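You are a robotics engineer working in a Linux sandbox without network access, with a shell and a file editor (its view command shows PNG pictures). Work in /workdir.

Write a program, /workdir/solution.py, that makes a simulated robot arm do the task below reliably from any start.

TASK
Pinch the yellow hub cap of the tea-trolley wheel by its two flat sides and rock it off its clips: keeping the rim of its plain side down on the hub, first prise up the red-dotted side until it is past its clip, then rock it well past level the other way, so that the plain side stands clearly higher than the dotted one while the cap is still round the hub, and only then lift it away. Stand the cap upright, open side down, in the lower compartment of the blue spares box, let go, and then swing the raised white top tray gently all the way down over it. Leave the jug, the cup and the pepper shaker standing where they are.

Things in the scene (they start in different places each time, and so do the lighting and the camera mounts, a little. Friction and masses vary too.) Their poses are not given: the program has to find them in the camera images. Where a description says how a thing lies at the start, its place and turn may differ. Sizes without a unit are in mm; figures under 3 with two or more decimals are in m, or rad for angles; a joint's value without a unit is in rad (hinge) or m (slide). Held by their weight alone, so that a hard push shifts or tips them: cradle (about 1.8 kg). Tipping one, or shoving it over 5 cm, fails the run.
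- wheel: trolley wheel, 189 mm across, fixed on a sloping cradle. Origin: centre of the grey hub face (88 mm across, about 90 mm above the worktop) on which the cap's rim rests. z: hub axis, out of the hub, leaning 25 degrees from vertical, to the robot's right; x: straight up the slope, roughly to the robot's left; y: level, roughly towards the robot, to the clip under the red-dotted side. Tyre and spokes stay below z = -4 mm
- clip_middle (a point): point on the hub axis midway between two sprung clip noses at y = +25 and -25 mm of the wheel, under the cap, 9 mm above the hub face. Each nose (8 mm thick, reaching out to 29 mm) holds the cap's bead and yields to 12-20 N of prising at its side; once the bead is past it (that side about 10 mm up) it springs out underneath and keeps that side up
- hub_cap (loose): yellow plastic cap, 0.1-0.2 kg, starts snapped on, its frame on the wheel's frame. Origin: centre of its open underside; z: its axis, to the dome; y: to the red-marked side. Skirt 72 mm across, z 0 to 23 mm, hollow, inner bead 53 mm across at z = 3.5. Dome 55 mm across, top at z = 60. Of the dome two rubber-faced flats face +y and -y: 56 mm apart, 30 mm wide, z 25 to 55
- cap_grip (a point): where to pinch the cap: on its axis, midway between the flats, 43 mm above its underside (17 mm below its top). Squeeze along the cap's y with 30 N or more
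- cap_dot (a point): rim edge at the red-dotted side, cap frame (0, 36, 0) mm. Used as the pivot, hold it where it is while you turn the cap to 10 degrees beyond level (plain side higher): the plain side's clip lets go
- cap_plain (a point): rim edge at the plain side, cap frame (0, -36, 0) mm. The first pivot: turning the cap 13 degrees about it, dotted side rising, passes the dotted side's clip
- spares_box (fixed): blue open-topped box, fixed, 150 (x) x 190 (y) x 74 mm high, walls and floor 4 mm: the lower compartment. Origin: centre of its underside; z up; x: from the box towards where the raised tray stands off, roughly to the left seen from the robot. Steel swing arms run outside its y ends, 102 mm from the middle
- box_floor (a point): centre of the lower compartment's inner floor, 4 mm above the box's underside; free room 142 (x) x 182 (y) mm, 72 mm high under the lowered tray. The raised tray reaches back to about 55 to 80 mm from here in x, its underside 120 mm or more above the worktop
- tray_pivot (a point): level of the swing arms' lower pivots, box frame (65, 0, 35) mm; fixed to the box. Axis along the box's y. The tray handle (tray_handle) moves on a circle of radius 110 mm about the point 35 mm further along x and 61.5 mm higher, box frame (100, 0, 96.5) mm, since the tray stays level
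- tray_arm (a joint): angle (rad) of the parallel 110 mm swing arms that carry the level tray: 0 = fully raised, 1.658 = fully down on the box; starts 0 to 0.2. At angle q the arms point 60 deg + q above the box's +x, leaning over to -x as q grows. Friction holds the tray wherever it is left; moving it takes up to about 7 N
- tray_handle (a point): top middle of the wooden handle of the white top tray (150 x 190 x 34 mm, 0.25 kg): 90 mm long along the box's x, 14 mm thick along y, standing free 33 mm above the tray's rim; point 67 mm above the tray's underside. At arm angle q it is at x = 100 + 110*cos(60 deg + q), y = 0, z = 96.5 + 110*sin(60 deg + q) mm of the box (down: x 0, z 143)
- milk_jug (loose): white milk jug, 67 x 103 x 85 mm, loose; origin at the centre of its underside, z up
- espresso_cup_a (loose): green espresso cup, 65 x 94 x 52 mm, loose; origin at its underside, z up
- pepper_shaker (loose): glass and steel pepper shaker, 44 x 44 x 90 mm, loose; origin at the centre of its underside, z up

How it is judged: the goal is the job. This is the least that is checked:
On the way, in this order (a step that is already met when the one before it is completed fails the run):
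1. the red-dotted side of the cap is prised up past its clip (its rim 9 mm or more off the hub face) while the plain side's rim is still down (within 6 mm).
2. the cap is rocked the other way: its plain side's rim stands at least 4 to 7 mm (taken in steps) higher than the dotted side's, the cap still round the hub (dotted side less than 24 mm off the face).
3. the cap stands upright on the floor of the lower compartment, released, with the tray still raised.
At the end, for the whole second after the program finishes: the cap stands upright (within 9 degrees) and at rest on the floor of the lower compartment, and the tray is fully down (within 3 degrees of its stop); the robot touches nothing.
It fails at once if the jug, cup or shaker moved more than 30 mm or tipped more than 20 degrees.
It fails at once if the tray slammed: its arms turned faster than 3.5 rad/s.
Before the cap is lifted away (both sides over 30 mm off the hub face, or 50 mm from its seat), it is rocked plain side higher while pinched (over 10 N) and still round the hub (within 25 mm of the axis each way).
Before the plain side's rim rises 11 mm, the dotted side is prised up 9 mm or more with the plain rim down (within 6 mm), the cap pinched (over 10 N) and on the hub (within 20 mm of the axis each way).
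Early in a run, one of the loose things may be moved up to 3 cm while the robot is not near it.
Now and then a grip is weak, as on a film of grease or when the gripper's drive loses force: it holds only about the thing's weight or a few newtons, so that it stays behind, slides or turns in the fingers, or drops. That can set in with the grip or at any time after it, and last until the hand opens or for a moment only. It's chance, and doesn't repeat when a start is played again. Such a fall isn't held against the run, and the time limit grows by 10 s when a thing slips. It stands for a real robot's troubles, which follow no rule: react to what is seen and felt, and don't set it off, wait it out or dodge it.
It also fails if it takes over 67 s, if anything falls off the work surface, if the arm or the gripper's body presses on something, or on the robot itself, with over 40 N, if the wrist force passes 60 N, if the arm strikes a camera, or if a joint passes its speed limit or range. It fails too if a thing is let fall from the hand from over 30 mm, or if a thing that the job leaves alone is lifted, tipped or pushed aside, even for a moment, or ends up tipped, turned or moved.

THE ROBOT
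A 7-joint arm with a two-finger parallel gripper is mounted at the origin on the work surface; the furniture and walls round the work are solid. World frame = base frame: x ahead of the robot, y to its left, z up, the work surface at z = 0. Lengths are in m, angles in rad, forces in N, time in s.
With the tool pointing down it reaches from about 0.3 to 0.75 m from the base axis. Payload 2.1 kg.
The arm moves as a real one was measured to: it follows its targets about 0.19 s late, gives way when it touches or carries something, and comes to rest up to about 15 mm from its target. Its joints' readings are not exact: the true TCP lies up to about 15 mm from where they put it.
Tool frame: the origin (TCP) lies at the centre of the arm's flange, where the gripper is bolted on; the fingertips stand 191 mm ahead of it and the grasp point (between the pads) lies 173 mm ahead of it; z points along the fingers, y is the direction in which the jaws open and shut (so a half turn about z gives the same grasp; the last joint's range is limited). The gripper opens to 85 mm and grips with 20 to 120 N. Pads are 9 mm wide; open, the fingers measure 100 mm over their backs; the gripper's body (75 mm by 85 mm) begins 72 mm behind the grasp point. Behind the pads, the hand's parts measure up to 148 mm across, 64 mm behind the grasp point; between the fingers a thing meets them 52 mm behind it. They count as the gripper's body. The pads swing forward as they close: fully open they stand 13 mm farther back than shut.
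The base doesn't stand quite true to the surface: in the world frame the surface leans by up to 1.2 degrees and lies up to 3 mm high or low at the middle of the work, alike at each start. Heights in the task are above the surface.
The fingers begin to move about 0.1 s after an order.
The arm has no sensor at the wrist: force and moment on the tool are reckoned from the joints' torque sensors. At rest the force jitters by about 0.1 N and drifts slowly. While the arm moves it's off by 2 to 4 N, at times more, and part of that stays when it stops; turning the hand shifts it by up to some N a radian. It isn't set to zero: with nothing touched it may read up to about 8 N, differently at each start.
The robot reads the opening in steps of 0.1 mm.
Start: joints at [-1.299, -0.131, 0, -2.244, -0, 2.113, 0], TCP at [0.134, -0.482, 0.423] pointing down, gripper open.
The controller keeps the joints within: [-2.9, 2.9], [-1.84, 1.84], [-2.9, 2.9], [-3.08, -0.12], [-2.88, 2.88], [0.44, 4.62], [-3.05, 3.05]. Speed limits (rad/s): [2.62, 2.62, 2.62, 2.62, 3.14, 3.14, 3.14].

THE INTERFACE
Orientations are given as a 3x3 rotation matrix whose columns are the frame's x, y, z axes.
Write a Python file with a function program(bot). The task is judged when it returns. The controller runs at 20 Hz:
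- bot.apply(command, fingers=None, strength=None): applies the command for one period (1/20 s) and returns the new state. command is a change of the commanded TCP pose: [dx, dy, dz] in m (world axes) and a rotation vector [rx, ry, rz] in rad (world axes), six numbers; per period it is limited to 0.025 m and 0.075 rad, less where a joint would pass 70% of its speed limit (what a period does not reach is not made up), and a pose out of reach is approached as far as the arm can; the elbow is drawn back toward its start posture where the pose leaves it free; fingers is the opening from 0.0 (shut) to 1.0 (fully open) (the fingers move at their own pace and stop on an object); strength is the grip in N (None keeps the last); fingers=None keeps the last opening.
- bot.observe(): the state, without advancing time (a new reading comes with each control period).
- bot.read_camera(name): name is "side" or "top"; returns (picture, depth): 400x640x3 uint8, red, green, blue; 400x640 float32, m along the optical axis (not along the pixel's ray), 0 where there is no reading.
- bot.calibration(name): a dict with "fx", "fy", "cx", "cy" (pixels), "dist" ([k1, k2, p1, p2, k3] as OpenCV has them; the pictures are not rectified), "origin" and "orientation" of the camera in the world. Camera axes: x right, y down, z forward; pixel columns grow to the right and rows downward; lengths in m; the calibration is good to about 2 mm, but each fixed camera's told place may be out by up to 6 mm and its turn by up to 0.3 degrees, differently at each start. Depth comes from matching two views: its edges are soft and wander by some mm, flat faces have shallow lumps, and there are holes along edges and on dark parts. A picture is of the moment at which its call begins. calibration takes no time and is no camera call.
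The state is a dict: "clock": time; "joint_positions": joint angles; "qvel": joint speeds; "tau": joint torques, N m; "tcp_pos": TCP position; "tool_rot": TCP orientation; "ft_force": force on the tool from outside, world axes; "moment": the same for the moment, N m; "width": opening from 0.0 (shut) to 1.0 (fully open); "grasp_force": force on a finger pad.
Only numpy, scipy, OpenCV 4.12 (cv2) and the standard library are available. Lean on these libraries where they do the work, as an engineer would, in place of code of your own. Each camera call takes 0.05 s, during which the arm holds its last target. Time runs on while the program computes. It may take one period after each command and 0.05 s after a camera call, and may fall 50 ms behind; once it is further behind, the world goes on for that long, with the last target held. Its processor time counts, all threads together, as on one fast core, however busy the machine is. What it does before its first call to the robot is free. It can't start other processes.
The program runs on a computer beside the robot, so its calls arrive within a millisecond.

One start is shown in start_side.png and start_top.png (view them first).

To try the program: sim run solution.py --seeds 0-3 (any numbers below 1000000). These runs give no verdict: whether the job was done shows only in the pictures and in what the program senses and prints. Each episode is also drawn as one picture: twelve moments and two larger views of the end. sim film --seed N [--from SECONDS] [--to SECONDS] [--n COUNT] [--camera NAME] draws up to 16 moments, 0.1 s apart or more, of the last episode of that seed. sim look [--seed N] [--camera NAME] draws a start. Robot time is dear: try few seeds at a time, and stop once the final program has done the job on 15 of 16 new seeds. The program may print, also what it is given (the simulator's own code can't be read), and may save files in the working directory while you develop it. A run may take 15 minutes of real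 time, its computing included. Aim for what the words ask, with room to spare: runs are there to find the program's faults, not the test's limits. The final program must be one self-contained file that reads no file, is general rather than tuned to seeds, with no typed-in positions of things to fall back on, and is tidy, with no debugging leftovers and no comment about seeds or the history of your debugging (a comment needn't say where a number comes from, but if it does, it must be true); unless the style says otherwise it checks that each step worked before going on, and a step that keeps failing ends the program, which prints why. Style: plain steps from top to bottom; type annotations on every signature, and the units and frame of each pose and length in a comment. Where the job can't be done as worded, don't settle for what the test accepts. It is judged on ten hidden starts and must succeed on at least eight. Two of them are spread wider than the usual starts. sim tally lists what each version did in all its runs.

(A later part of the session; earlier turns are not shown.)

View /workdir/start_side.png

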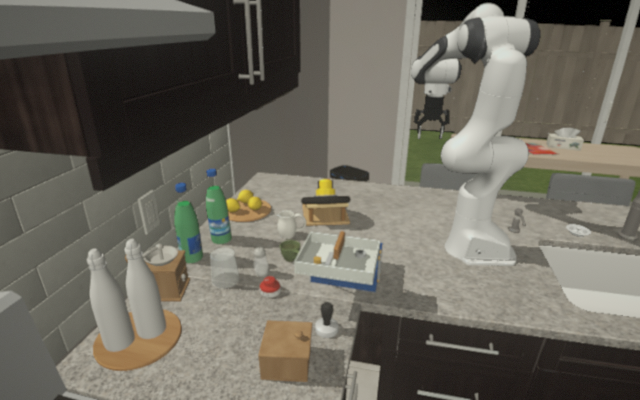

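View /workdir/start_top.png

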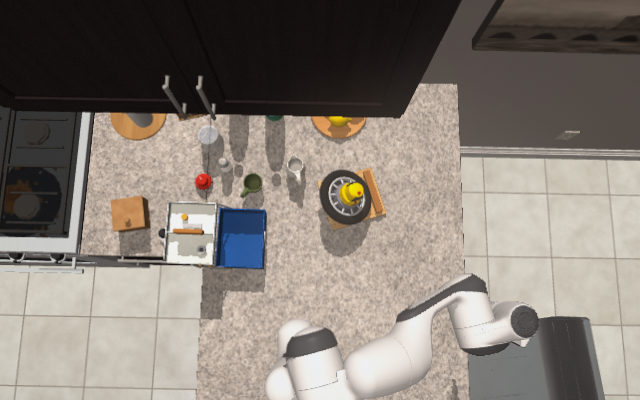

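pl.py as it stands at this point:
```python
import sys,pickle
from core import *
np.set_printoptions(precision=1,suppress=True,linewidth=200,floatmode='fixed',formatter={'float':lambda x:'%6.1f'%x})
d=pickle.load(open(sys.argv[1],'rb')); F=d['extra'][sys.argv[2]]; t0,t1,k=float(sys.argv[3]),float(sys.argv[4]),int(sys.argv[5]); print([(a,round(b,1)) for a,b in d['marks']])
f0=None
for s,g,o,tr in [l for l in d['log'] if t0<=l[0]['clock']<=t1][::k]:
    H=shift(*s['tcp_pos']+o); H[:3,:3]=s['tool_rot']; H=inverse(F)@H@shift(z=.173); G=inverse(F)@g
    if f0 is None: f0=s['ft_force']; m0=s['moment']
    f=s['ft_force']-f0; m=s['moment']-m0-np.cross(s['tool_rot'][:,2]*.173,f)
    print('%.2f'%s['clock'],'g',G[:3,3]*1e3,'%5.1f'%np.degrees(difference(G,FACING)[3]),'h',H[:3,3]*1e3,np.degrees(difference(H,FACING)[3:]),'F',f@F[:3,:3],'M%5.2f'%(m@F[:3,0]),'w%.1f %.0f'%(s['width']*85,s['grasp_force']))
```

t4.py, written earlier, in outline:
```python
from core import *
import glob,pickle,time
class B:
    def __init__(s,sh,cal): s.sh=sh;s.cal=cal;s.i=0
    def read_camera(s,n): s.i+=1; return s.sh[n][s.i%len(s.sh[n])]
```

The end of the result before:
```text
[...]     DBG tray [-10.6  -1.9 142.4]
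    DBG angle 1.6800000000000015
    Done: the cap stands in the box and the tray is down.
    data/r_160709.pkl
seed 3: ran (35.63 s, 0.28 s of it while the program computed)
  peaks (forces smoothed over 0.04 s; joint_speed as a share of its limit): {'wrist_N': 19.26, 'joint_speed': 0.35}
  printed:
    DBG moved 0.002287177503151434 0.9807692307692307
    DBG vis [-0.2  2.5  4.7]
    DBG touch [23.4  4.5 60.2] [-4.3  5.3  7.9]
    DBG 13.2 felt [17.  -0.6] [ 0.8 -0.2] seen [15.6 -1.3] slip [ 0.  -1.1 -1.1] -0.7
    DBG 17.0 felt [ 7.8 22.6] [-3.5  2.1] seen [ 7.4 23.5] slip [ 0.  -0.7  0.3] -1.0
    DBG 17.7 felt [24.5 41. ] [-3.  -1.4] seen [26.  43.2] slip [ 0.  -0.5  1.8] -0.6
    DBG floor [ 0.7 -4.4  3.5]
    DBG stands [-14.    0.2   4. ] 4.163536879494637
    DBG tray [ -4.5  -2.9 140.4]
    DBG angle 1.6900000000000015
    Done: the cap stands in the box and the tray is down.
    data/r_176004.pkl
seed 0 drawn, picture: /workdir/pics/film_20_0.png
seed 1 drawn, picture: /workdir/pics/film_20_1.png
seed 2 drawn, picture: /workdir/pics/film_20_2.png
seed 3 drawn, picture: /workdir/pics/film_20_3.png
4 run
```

```bash
cd /workdir; python3 pl.py data/r_174696.pkl wheel 9.8 19.3 3;  python3 pl.py data/r_160709.pkl box 26.5 33.5 3
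cat > t8.py <<'E'
import sys
from t4 import *
for f in sys.argv[1:]:
  d=pickle.load(open(f,'rb')); out=[]
  for n,t,r in d['pics']:
    if n!='side' or t<5: continue
    s,g,o,tr=min(d['log'],key=lambda l:abs(l[0]['clock']-t))
    if s['grasp_force']<40: continue
    v=View(B({n:[r]},d['cal']),n,1); H=shift(*s['tcp_pos']+o); H[:3,:3]=s['tool_rot']; sh=(d['extra']['seat']-d['extra']['wheel'])[:3,3]; H=shift(*sh)@H
    P=transform(inverse(H),v.points(np.ones((400,640),bool)))
    def ax(z0,z1,R,w):
        Q=P[(P[:,2]>z0)&(P[:,2]<z1)&(np.hypot(P[:,0],P[:,1])<.07)]; c=transform(inverse(H),v.origin)[:2]; c/=np.linalg.norm(c); l=Q[:,:2]@[-c[1],c[0]]; k=abs(l)<w
        return np.median(Q[k,:2]@c-np.sqrt(R*R-l[k]**2))*1e3
    out.append((ax(.015,.05,.0375,.02),ax(.168,.188,.0275,.012)))
  print(f,np.mean(out,0))
E
python3 t8.py data/r_*
```

```text
[]
9.82 g [   0.0    0.0   43.0]  -0.0 h [  -1.0   -0.3   43.8] [   0.3   -0.2   -0.1] F [   0.0    0.0    0.0] M 0.00 w79.1 0
9.97 g [   0.0    0.0   43.0]  -0.0 h [  -1.8   -0.8   43.4] [   0.2    0.0   -0.0] F [   0.2   -3.7    2.8] M-0.92 w56.8 3
10.12 g [   0.0    0.0   43.0]  -0.0 h [  -1.7   -2.4   44.5] [  -0.1    0.2    0.1] F [  -1.5   -0.1    0.6] M 0.07 w52.9 84
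10.27 g [   0.0    0.0   43.0]  -0.0 h [  -1.6   -2.1   44.0] [  -0.0    0.2    0.1] F [  -1.4   -1.5   -0.8] M-0.12 w55.2 13
10.42 g [   0.1   -0.0   43.0]   0.0 h [  -1.6   -2.1   43.9] [  -0.0    0.2    0.1] F [  -1.2   -1.4   -0.8] M-0.05 w55.6 5
10.57 g [   0.1   -0.0   43.0]   0.0 h [  -1.5   -1.8   43.5] [   0.0    0.2    0.1] F [  -0.9   -0.3   -0.5] M 0.06 w68.9 0
10.72 g [   0.1   -0.0   43.0]   0.0 h [  -1.3   -1.2   42.9] [   0.1    0.1    0.1] F [  -1.4   -0.6   -0.6] M 0.09 w84.9 0
10.87 g [   0.1   -0.0   43.0]   0.0 h [  -1.3   -1.1   42.8] [   0.1    0.1    0.1] F [  -1.4   -0.9   -0.5] M 0.13 w85.0 0
11.07 g [   0.1    0.1   43.0]  -0.0 h [  -1.3   -1.1   42.8] [   0.1    0.1    0.1] F [  -1.4   -1.1   -0.5] M 0.17 w85.0 0
11.22 g [   0.0    0.4   43.2]  -0.1 h [  -1.2   -0.9   42.5] [   0.1    0.1    0.1] F [  -1.6   -0.9   -0.3] M 0.14 w85.0 0
11.37 g [  -0.0    0.4   43.2]  -0.2 h [  -1.1   -0.5   42.1] [   0.2    0.1    0.1] F [  -1.9   -1.2   -0.4] M 0.17 w85.0 0
11.52 g [  -0.0    0.4   43.2]  -0.2 h [  -1.1   -0.2   41.8] [   0.2    0.1    0.1] F [  -2.1   -1.3   -0.1] M 0.20 w85.0 0
11.67 g [  -0.0    0.4   43.2]  -0.2 h [  -1.0   -0.1   41.7] [   0.2    0.0    0.1] F [  -2.3   -1.3   -0.5] M 0.17 w79.1 0
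11.82 g [  -0.0    0.4   43.2]  -0.2 h [  -1.5   -0.6   41.8] [   0.1    0.1    0.1] F [   0.3   -6.9    3.7] M-0.81 w56.8 3
11.97 g [  -0.0    0.4   43.2]  -0.2 h [  -1.5   -2.0   43.0] [  -0.1    0.3    0.2] F [  -3.0   -1.7    0.8] M 0.09 w53.0 85
12.12 g [  -0.0    0.4   43.2]  -0.2 h [  -1.5   -2.0   43.0] [  -0.1    0.3    0.2] F [  -3.0   -1.7    1.2] M 0.08 w53.0 85
12.27 g [   0.1    0.3   43.0]  -0.1 h [  -1.5   -2.0   43.0] [  -0.1    0.3    0.2] F [  -3.0   -1.7    1.0] M 0.08 w53.0 85
12.42 g [   0.1   -0.0   41.9]   0.4 h [  -1.5   -2.0   43.0] [  -0.1    0.3    0.2] F [  -3.1   -1.7    1.3] M 0.07 w53.0 85
12.57 g [   0.1   -0.6   40.0]   1.2 h [  -1.4   -2.0   43.0] [  -0.1    0.3    0.2] F [  -3.1   -1.6    1.3] M 0.08 w53.0 85
12.72 g [   0.1   -1.5   37.5]   2.3 h [  -1.4   -2.0   42.9] [  -0.1    0.3    0.2] F [  -3.6   -0.9    2.1] M 0.16 w53.0 85
12.87 g [   0.1   -2.4   36.9]   3.5 h [  -1.3   -2.0   42.9] [   0.0    0.5    0.4] F [  -3.0   -1.2    3.9] M-0.18 w53.0 85
13.02 g [   0.1   -3.6   37.7]   4.9 h [  -1.1   -2.7   43.4] [   0.9    0.8    0.9] F [  -4.5   -1.3    3.2] M-0.46 w53.0 85
13.17 g [   0.1   -4.8   38.5]   6.4 h [  -0.7   -3.3   44.2] [   2.5    0.8    0.9] F [  -3.9   -0.6    3.0] M-0.70 w53.0 85
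13.32 g [   0.1   -6.0   39.4]   7.9 h [  -0.6   -4.6   45.2] [   4.5    0.8    0.8] F [  -2.6   -1.8    3.1] M-0.48 w53.0 85
13.47 g [   0.1   -7.2   40.1]   9.4 h [  -0.5   -6.1   46.3] [   6.5    0.7    0.7] F [  -2.4   -2.5    4.3] M-0.23 w53.0 85
13.62 g [   0.1   -8.4   40.8]  10.8 h [  -0.5   -7.5   47.4] [   8.6    0.5    0.6] F [  -3.2   -2.1    3.2] M-0.25 w53.0 85
13.77 g [   0.1   -9.4   41.3]  12.0 h [  -0.4   -9.7   48.1] [  10.2    0.4    0.5] F [  -2.8   -3.0    2.9] M-0.19 w53.0 85
13.92 g [   0.1  -10.3   41.8]  13.0 h [  -0.4  -11.0   48.7] [  11.6    0.2    0.5] F [  -2.5   -2.3    1.4] M-0.30 w53.0 85
14.07 g [   0.1  -10.9   42.1]  13.6 h [  -0.4  -11.9   49.2] [  12.7    0.1    0.4] F [  -2.1   -2.0    2.6] M-0.32 w53.0 85
14.22 g [   0.1  -11.2   42.2]  14.0 h [  -0.4  -12.7   49.6] [  13.6    0.1    0.3] F [  -2.0   -2.8    2.7] M-0.14 w53.0 85
14.37 g [   0.1  -11.2   42.2]  14.0 h [  -0.4  -13.1   49.8] [  14.0    0.1    0.3] F [  -1.6   -1.5    3.1] M-0.26 w53.0 85
14.52 g [   0.1  -11.2   42.2]  14.0 h [  -0.4  -13.2   49.9] [  14.2    0.1    0.2] F [  -1.5   -1.2    2.8] M-0.29 w53.0 85
14.67 g [   0.1  -11.2   42.2]  14.0 h [  -0.4  -13.3   49.9] [  14.2    0.1    0.2] F [  -1.3   -1.3    3.1] M-0.27 w53.0 85
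14.87 g [   0.1  -11.1   42.4]  13.8 h [  -0.4  -13.3   49.8] [  14.2    0.1    0.2] F [  -1.2   -1.2    3.1] M-0.26 w53.0 85
15.02 g [   0.1  -10.8   42.9]  13.4 h [  -0.5  -13.2   49.9] [  14.2    0.1    0.2] F [  -1.2   -1.4    3.1] M-0.29 w53.0 85
15.17 g [   0.1  -10.4   43.7]  12.7 h [  -0.5  -13.2   49.9] [  14.2    0.1    0.2] F [  -0.7   -1.6    2.6] M-0.36 w53.0 85
15.32 g [   0.1   -9.8   44.7]  11.7 h [  -0.6  -13.2   49.9] [  14.2    0.1    0.2] F [  -0.1   -1.9    1.8] M-0.34 w53.0 85
15.47 g [   0.1   -9.1   45.9]  10.6 h [  -0.9  -13.3   50.0] [  14.1    0.2    0.2] F [   1.3   -1.3    2.0] M-0.23 w53.0 85
15.62 g [   0.1   -8.3   47.3]   9.3 h [  -0.9  -13.2   49.8] [  13.5    0.5    0.1] F [   0.9   -0.0    1.1] M-0.18 w53.0 85
15.77 g [   0.1   -7.3   48.5]   7.8 h [  -0.9  -12.2   49.3] [  12.0    0.7   -0.4] F [   1.7    0.1   -0.4] M-0.13 w53.0 85
15.92 g [   0.1   -6.3   49.7]   6.2 h [  -1.3  -10.8   48.4] [  10.0    0.4   -0.6] F [   1.7    0.5   -0.8] M-0.21 w53.0 85
16.07 g [   0.1   -5.1   50.8]   4.5 h [  -1.3   -9.6   49.3] [   7.9    0.2   -0.5] F [   1.5    0.8    1.4] M 0.04 w53.0 85
16.22 g [   0.1   -3.9   52.0]   2.8 h [  -1.1   -9.1   50.9] [   5.6    0.1   -0.2] F [   1.3    0.4    1.5] M-0.08 w53.0 85
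16.37 g [   0.1   -2.6   53.2]   1.0 h [  -1.2   -7.5   52.1] [   3.5    0.1   -0.1] F [   0.7    0.2    1.5] M 0.02 w53.0 85
16.52 g [   0.1   -1.3   54.3]  -0.8 h [  -1.8   -5.3   53.0] [   1.5    0.1    0.0] F [   1.0    0.3    1.0] M 0.09 w53.0 85
16.67 g [   0.1    0.0   55.3]  -2.5 h [  -2.2   -2.9   53.4] [  -0.2    0.1    0.1] F [   1.7    1.0    1.2] M 0.12 w53.0 85
16.82 g [   0.1    1.3   56.3]  -4.2 h [  -2.3   -1.0   53.7] [  -1.9    0.2    0.2] F [   0.6    1.4    1.1] M 0.13 w53.0 85
16.97 g [   0.1    2.6   57.2]  -5.8 h [  -2.3    0.8   54.0] [  -3.5    0.2    0.2] F [   0.4    1.4    0.6] M 0.20 w53.0 85
17.12 g [   0.1    3.8   58.0]  -7.2 h [  -2.4    2.7   54.2] [  -5.1    0.2    0.2] F [   0.4    1.1    0.2] M 0.28 w53.0 85
17.27 g [   0.1    4.9   58.7]  -8.6 h [  -2.4    4.4   54.1] [  -6.6    0.2    0.2] F [   1.1    1.1    0.0] M 0.31 w53.0 85
17.42 g [   0.1    5.9   59.3]  -9.7 h [  -2.2    5.9   53.7] [  -8.0    0.2    0.3] F [   0.1    0.4   -1.1] M 0.40 w53.0 85
17.57 g [   0.1    6.7   59.7] -10.7 h [  -2.0    7.1   53.2] [  -9.2    0.2    0.3] F [   0.0    0.6   -1.1] M 0.36 w53.0 84
17.72 g [   0.1    7.3   60.1] -11.4 h [  -1.9    7.9   53.0] [ -10.3    0.2    0.2] F [   0.3    0.3   -2.3] M 0.35 w53.0 84
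17.87 g [   0.1    7.7   60.3] -11.8 h [  -1.8    8.6   52.8] [ -11.1    0.3    0.2] F [   0.9   -0.4   -1.9] M 0.46 w53.0 84
18.02 g [   0.1    7.8   60.3] -12.0 h [  -1.7    9.1   52.7] [ -11.7    0.4    0.2] F [   0.7    0.4   -2.1] M 0.30 w53.0 84
18.17 g [   0.1    7.8   60.3] -12.0 h [  -1.6    9.3   52.7] [ -11.9    0.5    0.2] F [   0.2    0.2   -1.8] M 0.33 w53.0 84
18.32 g [   0.1    7.8   60.3] -12.0 h [  -1.6    9.3   52.8] [ -12.0    0.5    0.2] F [  -0.2    0.3   -1.6] M 0.35 w53.0 84
18.52 g [   0.1    7.8   61.0] -12.0 h [  -1.6    9.3   52.7] [ -12.0    0.5    0.2] F [  -0.1    0.4   -1.5] M 0.36 w53.0 84
18.67 g [   0.1    7.8   67.8] -12.0 h [  -1.6    9.3   53.0] [ -12.1    0.5    0.2] F [  -0.3    0.3   -2.3] M 0.42 w53.0 84
18.82 g [   0.1    7.8   76.1] -12.0 h [  -2.3    9.2   56.1] [ -12.3    0.7    0.2] F [  -1.4    0.5   -3.1] M 0.31 w53.0 84
18.97 g [   0.1    7.8   78.3] -12.0 h [  -4.5    8.8   64.3] [ -13.0    1.3    0.1] F [  -3.3    0.4   -1.6] M 0.26 w53.0 84
19.12 g [   0.1    7.8   78.3] -12.0 h [  -4.6    8.3   71.0] [ -13.4    1.5    0.1] F [  -3.2    0.9   -1.9] M 0.19 w53.0 84
[]
26.54 g [ 134.5   -0.0  197.0]  -0.0 h [ 136.3   -1.6  196.8] [   0.3    0.1   -0.4] F [   0.0    0.0    0.0] M 0.00 w54.1 0
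26.69 g [ 134.5   -0.0  197.0]  -0.0 h [ 136.2   -1.6  195.9] [   0.2    0.1   -0.2] F [  -0.7    0.2    0.4] M-0.01 w31.8 0
26.84 g [ 134.5   -0.0  197.0]  -0.0 h [ 136.4   -2.4  196.0] [  -0.0    0.1   -0.2] F [  -1.1    4.0    2.9] M 0.17 w11.4 61
26.99 g [ 134.5   -0.0  197.0]  -0.0 h [ 136.4   -2.2  196.0] [  -0.1    0.1   -0.1] F [  -1.2    1.6    2.0] M-0.23 w11.4 61
27.14 g [ 134.5   -0.0  197.0]  -0.0 h [ 136.4   -2.2  196.0] [  -0.1    0.1   -0.1] F [  -1.2    1.4    1.9] M-0.28 w11.4 61
27.29 g [ 133.6    0.0  197.3]  -0.0 h [ 136.4   -2.2  196.0] [  -0.1    0.1   -0.1] F [  -1.1    1.5    2.0] M-0.29 w11.4 61
27.44 g [ 130.9   -0.0  198.1]  -0.0 h [ 136.4   -2.2  196.0] [  -0.1    0.1   -0.1] F [  -0.6    1.8    2.0] M-0.24 w11.4 61
27.59 g [ 126.8   -0.0  199.2]  -0.0 h [ 136.3   -2.2  196.0] [  -0.1    0.0   -0.1] F [   1.0    2.1    1.5] M-0.18 w11.4 61
27.74 g [ 121.2   -0.0  200.4]  -0.0 h [ 136.1   -2.2  196.0] [  -0.2   -0.0    0.0] F [   4.2    1.9    0.5] M-0.06 w11.4 61
27.89 g [ 114.3   -0.0  201.6]  -0.0 h [ 134.9   -2.3  196.5] [  -0.3   -0.1    0.1] F [   5.0    2.7    1.7] M 0.12 w11.4 61
28.04 g [ 106.3   -0.0  202.3]  -0.0 h [ 130.9   -2.3  198.2] [  -0.4   -0.1    0.2] F [   7.4    2.8    1.2] M 0.45 w11.4 61
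28.19 g [  97.5   -0.0  202.5]  -0.0 h [ 124.6   -2.2  200.6] [  -0.5   -0.2    0.2] F [   8.3    3.2    3.8] M 0.69 w11.4 61
28.34 g [  88.0   -0.0  201.8]  -0.0 h [ 116.7   -2.2  202.8] [  -0.7   -0.3    0.2] F [   7.9    3.4    4.6] M 0.75 w11.4 61
28.49 g [  78.1   -0.0  200.3]  -0.0 h [ 107.9   -2.1  204.7] [  -0.8   -0.4    0.2] F [   7.7    2.7    5.8] M 0.92 w11.4 61
28.64 g [  68.1   -0.0  197.8]  -0.0 h [  98.2   -2.0  205.9] [  -0.8   -0.5    0.2] F [   6.8    1.9    8.2] M 1.14 w11.4 61
28.79 g [  58.2   -0.0  194.3]  -0.0 h [  87.4   -1.9  206.2] [  -0.7   -0.5    0.2] F [   5.8    1.8   10.5] M 1.12 w11.4 61
28.94 g [  48.8   -0.0  189.9]  -0.0 h [  75.4   -1.9  205.4] [  -0.5   -0.5    0.1] F [   5.4    3.1   10.1] M 0.56 w11.4 61
29.09 g [  40.1   -0.0  184.7]  -0.0 h [  63.2   -1.9  203.1] [  -0.3   -0.5    0.0] F [   2.4    3.4   10.8] M 0.53 w11.4 62
29.24 g [  32.2    0.0  179.1]  -0.0 h [  51.6   -1.9  199.7] [  -0.2   -0.5   -0.1] F [  -0.2    4.6   13.0] M 0.37 w11.4 62
29.39 g [  25.2   -0.0  173.2]  -0.0 h [  39.9   -1.8  194.6] [  -0.2   -0.3   -0.1] F [  -0.4    4.7   12.5] M 0.28 w11.4 62
29.54 g [  19.3   -0.0  167.3]  -0.0 h [  28.8   -1.8  188.2] [  -0.1   -0.1   -0.1] F [  -2.8    4.5   12.5] M 0.27 w11.4 62
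29.69 g [  14.5   -0.0  161.8]  -0.0 h [  19.2   -1.8  181.3] [  -0.2    0.0   -0.2] F [  -3.1    2.1   10.1] M 0.40 w11.4 62
29.84 g [  10.8    0.0  156.9]  -0.0 h [  12.3   -1.6  175.1] [  -0.4   -0.0   -0.2] F [  -3.6    1.9    8.4] M 0.06 w11.4 61
29.99 g [   8.1   -0.0  152.9]  -0.0 h [   7.4   -1.6  170.0] [  -0.5   -0.1   -0.2] F [  -4.2    1.3    8.3] M 0.03 w11.4 61
30.14 g [   6.3   -0.0  150.1]  -0.0 h [   3.5   -1.6  165.4] [  -0.4   -0.0   -0.1] F [  -3.5    0.1    7.3] M 0.17 w11.4 61
30.29 g [   5.5   -0.0  148.8]  -0.0 h [   0.5   -1.7  161.7] [  -0.3    0.1   -0.1] F [  -3.7    0.4    7.0] M 0.06 w11.4 61
30.44 g [   5.4   -0.0  148.7]  -0.0 h [  -1.2   -1.7  159.2] [  -0.1    0.2   -0.0] F [  -3.9    0.7    7.1] M-0.01 w11.4 61
30.59 g [   5.4   -0.0  148.7]  -0.0 h [  -1.9   -1.7  158.2] [  -0.0    0.2    0.0] F [  -4.0    1.0    6.7] M-0.10 w11.4 61
30.74 g [   3.7    0.0  145.4]  -0.0 h [  -2.2   -1.7  157.8] [  -0.0    0.2    0.0] F [  -4.7    1.0    7.2] M-0.04 w11.4 61
30.89 g [   1.9   -0.0  142.1]  -0.0 h [  -3.7   -1.7  155.4] [  -0.1    0.2    0.0] F [  -6.3    0.8    8.1] M 0.02 w11.4 61
31.04 g [   0.2    0.0  138.8]  -0.0 h [  -6.4   -1.7  150.7] [  -0.0    0.2   -0.0] F [  -8.0    0.5    7.9] M 0.01 w11.4 61
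31.19 g [  -1.6    0.0  135.5]  -0.0 h [  -9.3   -1.7  145.2] [  -0.0    0.3   -0.1] F [  -9.0    0.7    7.5] M-0.17 w11.4 61
31.34 g [  -3.3   -0.0  132.1]  -0.0 h [ -10.6   -1.8  142.4] [  -0.0    0.3   -0.0] F [  -8.2    3.7   16.9] M 0.45 w11.4 63
31.49 g [  -5.1    0.0  128.8]  -0.0 h [ -10.6   -1.8  142.4] [  -0.1    0.3    0.0] F [  -8.6    4.3   18.7] M 0.68 w11.4 63
31.64 g [  -0.7    0.0  137.1]  -0.0 h [ -10.6   -1.9  142.4] [  -0.1    0.3    0.1] F [  -8.4    5.5   20.0] M 0.84 w11.4 63
31.79 g [  -0.7    0.0  137.1]  -0.0 h [ -10.6   -2.0  142.7] [  -0.1    0.3    0.1] F [  -4.8    3.7    9.1] M 0.54 w11.4 62
31.94 g [  -0.7    0.0  137.1]  -0.0 h [ -10.6   -2.0  142.7] [  -0.1    0.3    0.1] F [  -4.7    3.7    8.9] M 0.49 w11.4 62
32.09 g [  -0.7    0.0  137.1]  -0.0 h [  -7.9   -0.9  141.0] [  -0.1    0.3    0.5] F [   1.9   -0.7    0.0] M 0.15 w32.2 0
32.24 g [  -0.7    0.0  137.1]  -0.0 h [  -5.1    0.3  139.2] [  -0.0    0.4    0.9] F [   2.3   -0.6    0.6] M 0.17 w54.5 0
32.39 g [  -0.7    0.0  139.9]  -0.0 h [  -4.9    0.3  138.7] [  -0.0    0.5    1.0] F [   2.1   -0.9    0.2] M 0.19 w60.0 0
32.54 g [  -0.7    0.0  172.6]  -0.0 h [  -4.8   -0.1  139.0] [  -0.1    0.4    1.0] F [   1.8    0.2   -0.3] M 0.03 w60.0 0
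32.69 g [  -0.7    0.0  219.6]  -0.0 h [  -3.2   -3.4  151.2] [  -0.1    0.4    1.0] F [   2.1   -0.8   -1.4] M 0.24 w60.0 0
32.84 g [  -0.7    0.0  252.3]  -0.0 h [  -0.8   -7.5  189.6] [   0.0    0.3    1.0] F [   3.6    0.2   -0.4] M-0.06 w60.0 0
32.99 g [   5.5    1.2  255.0]  -0.0 h [   0.6   -9.8  234.5] [  -0.6   -0.1    1.0] F [   1.6   -0.2    2.2] M 0.05 w60.0 0
33.14 g [  33.7    6.9  255.0]  -0.0 h [   3.0   -7.6  254.7] [  -1.4   -0.4    1.2] F [   0.1    0.5    1.0] M-0.13 w60.0 0
33.29 g [  76.1   15.3  255.0]  -0.0 h [  19.4   -0.3  254.8] [  -1.5   -0.3    1.3] F [   0.2   -0.7    1.3] M 0.24 w60.0 0
33.44 g [ 123.2   24.7  255.0]  -0.0 h [  55.4   11.6  254.0] [  -1.5   -0.1    1.4] F [   1.5   -1.7    0.4] M 0.42 w60.0 0
data/r_160709.pkl [-17.9701  -6.9822]
data/r_174696.pkl [-12.9645  -2.39  ]
data/r_174879.pkl [-11.2175  -5.1462]
data/r_176004.pkl [ 3.0466 11.881 ]
```

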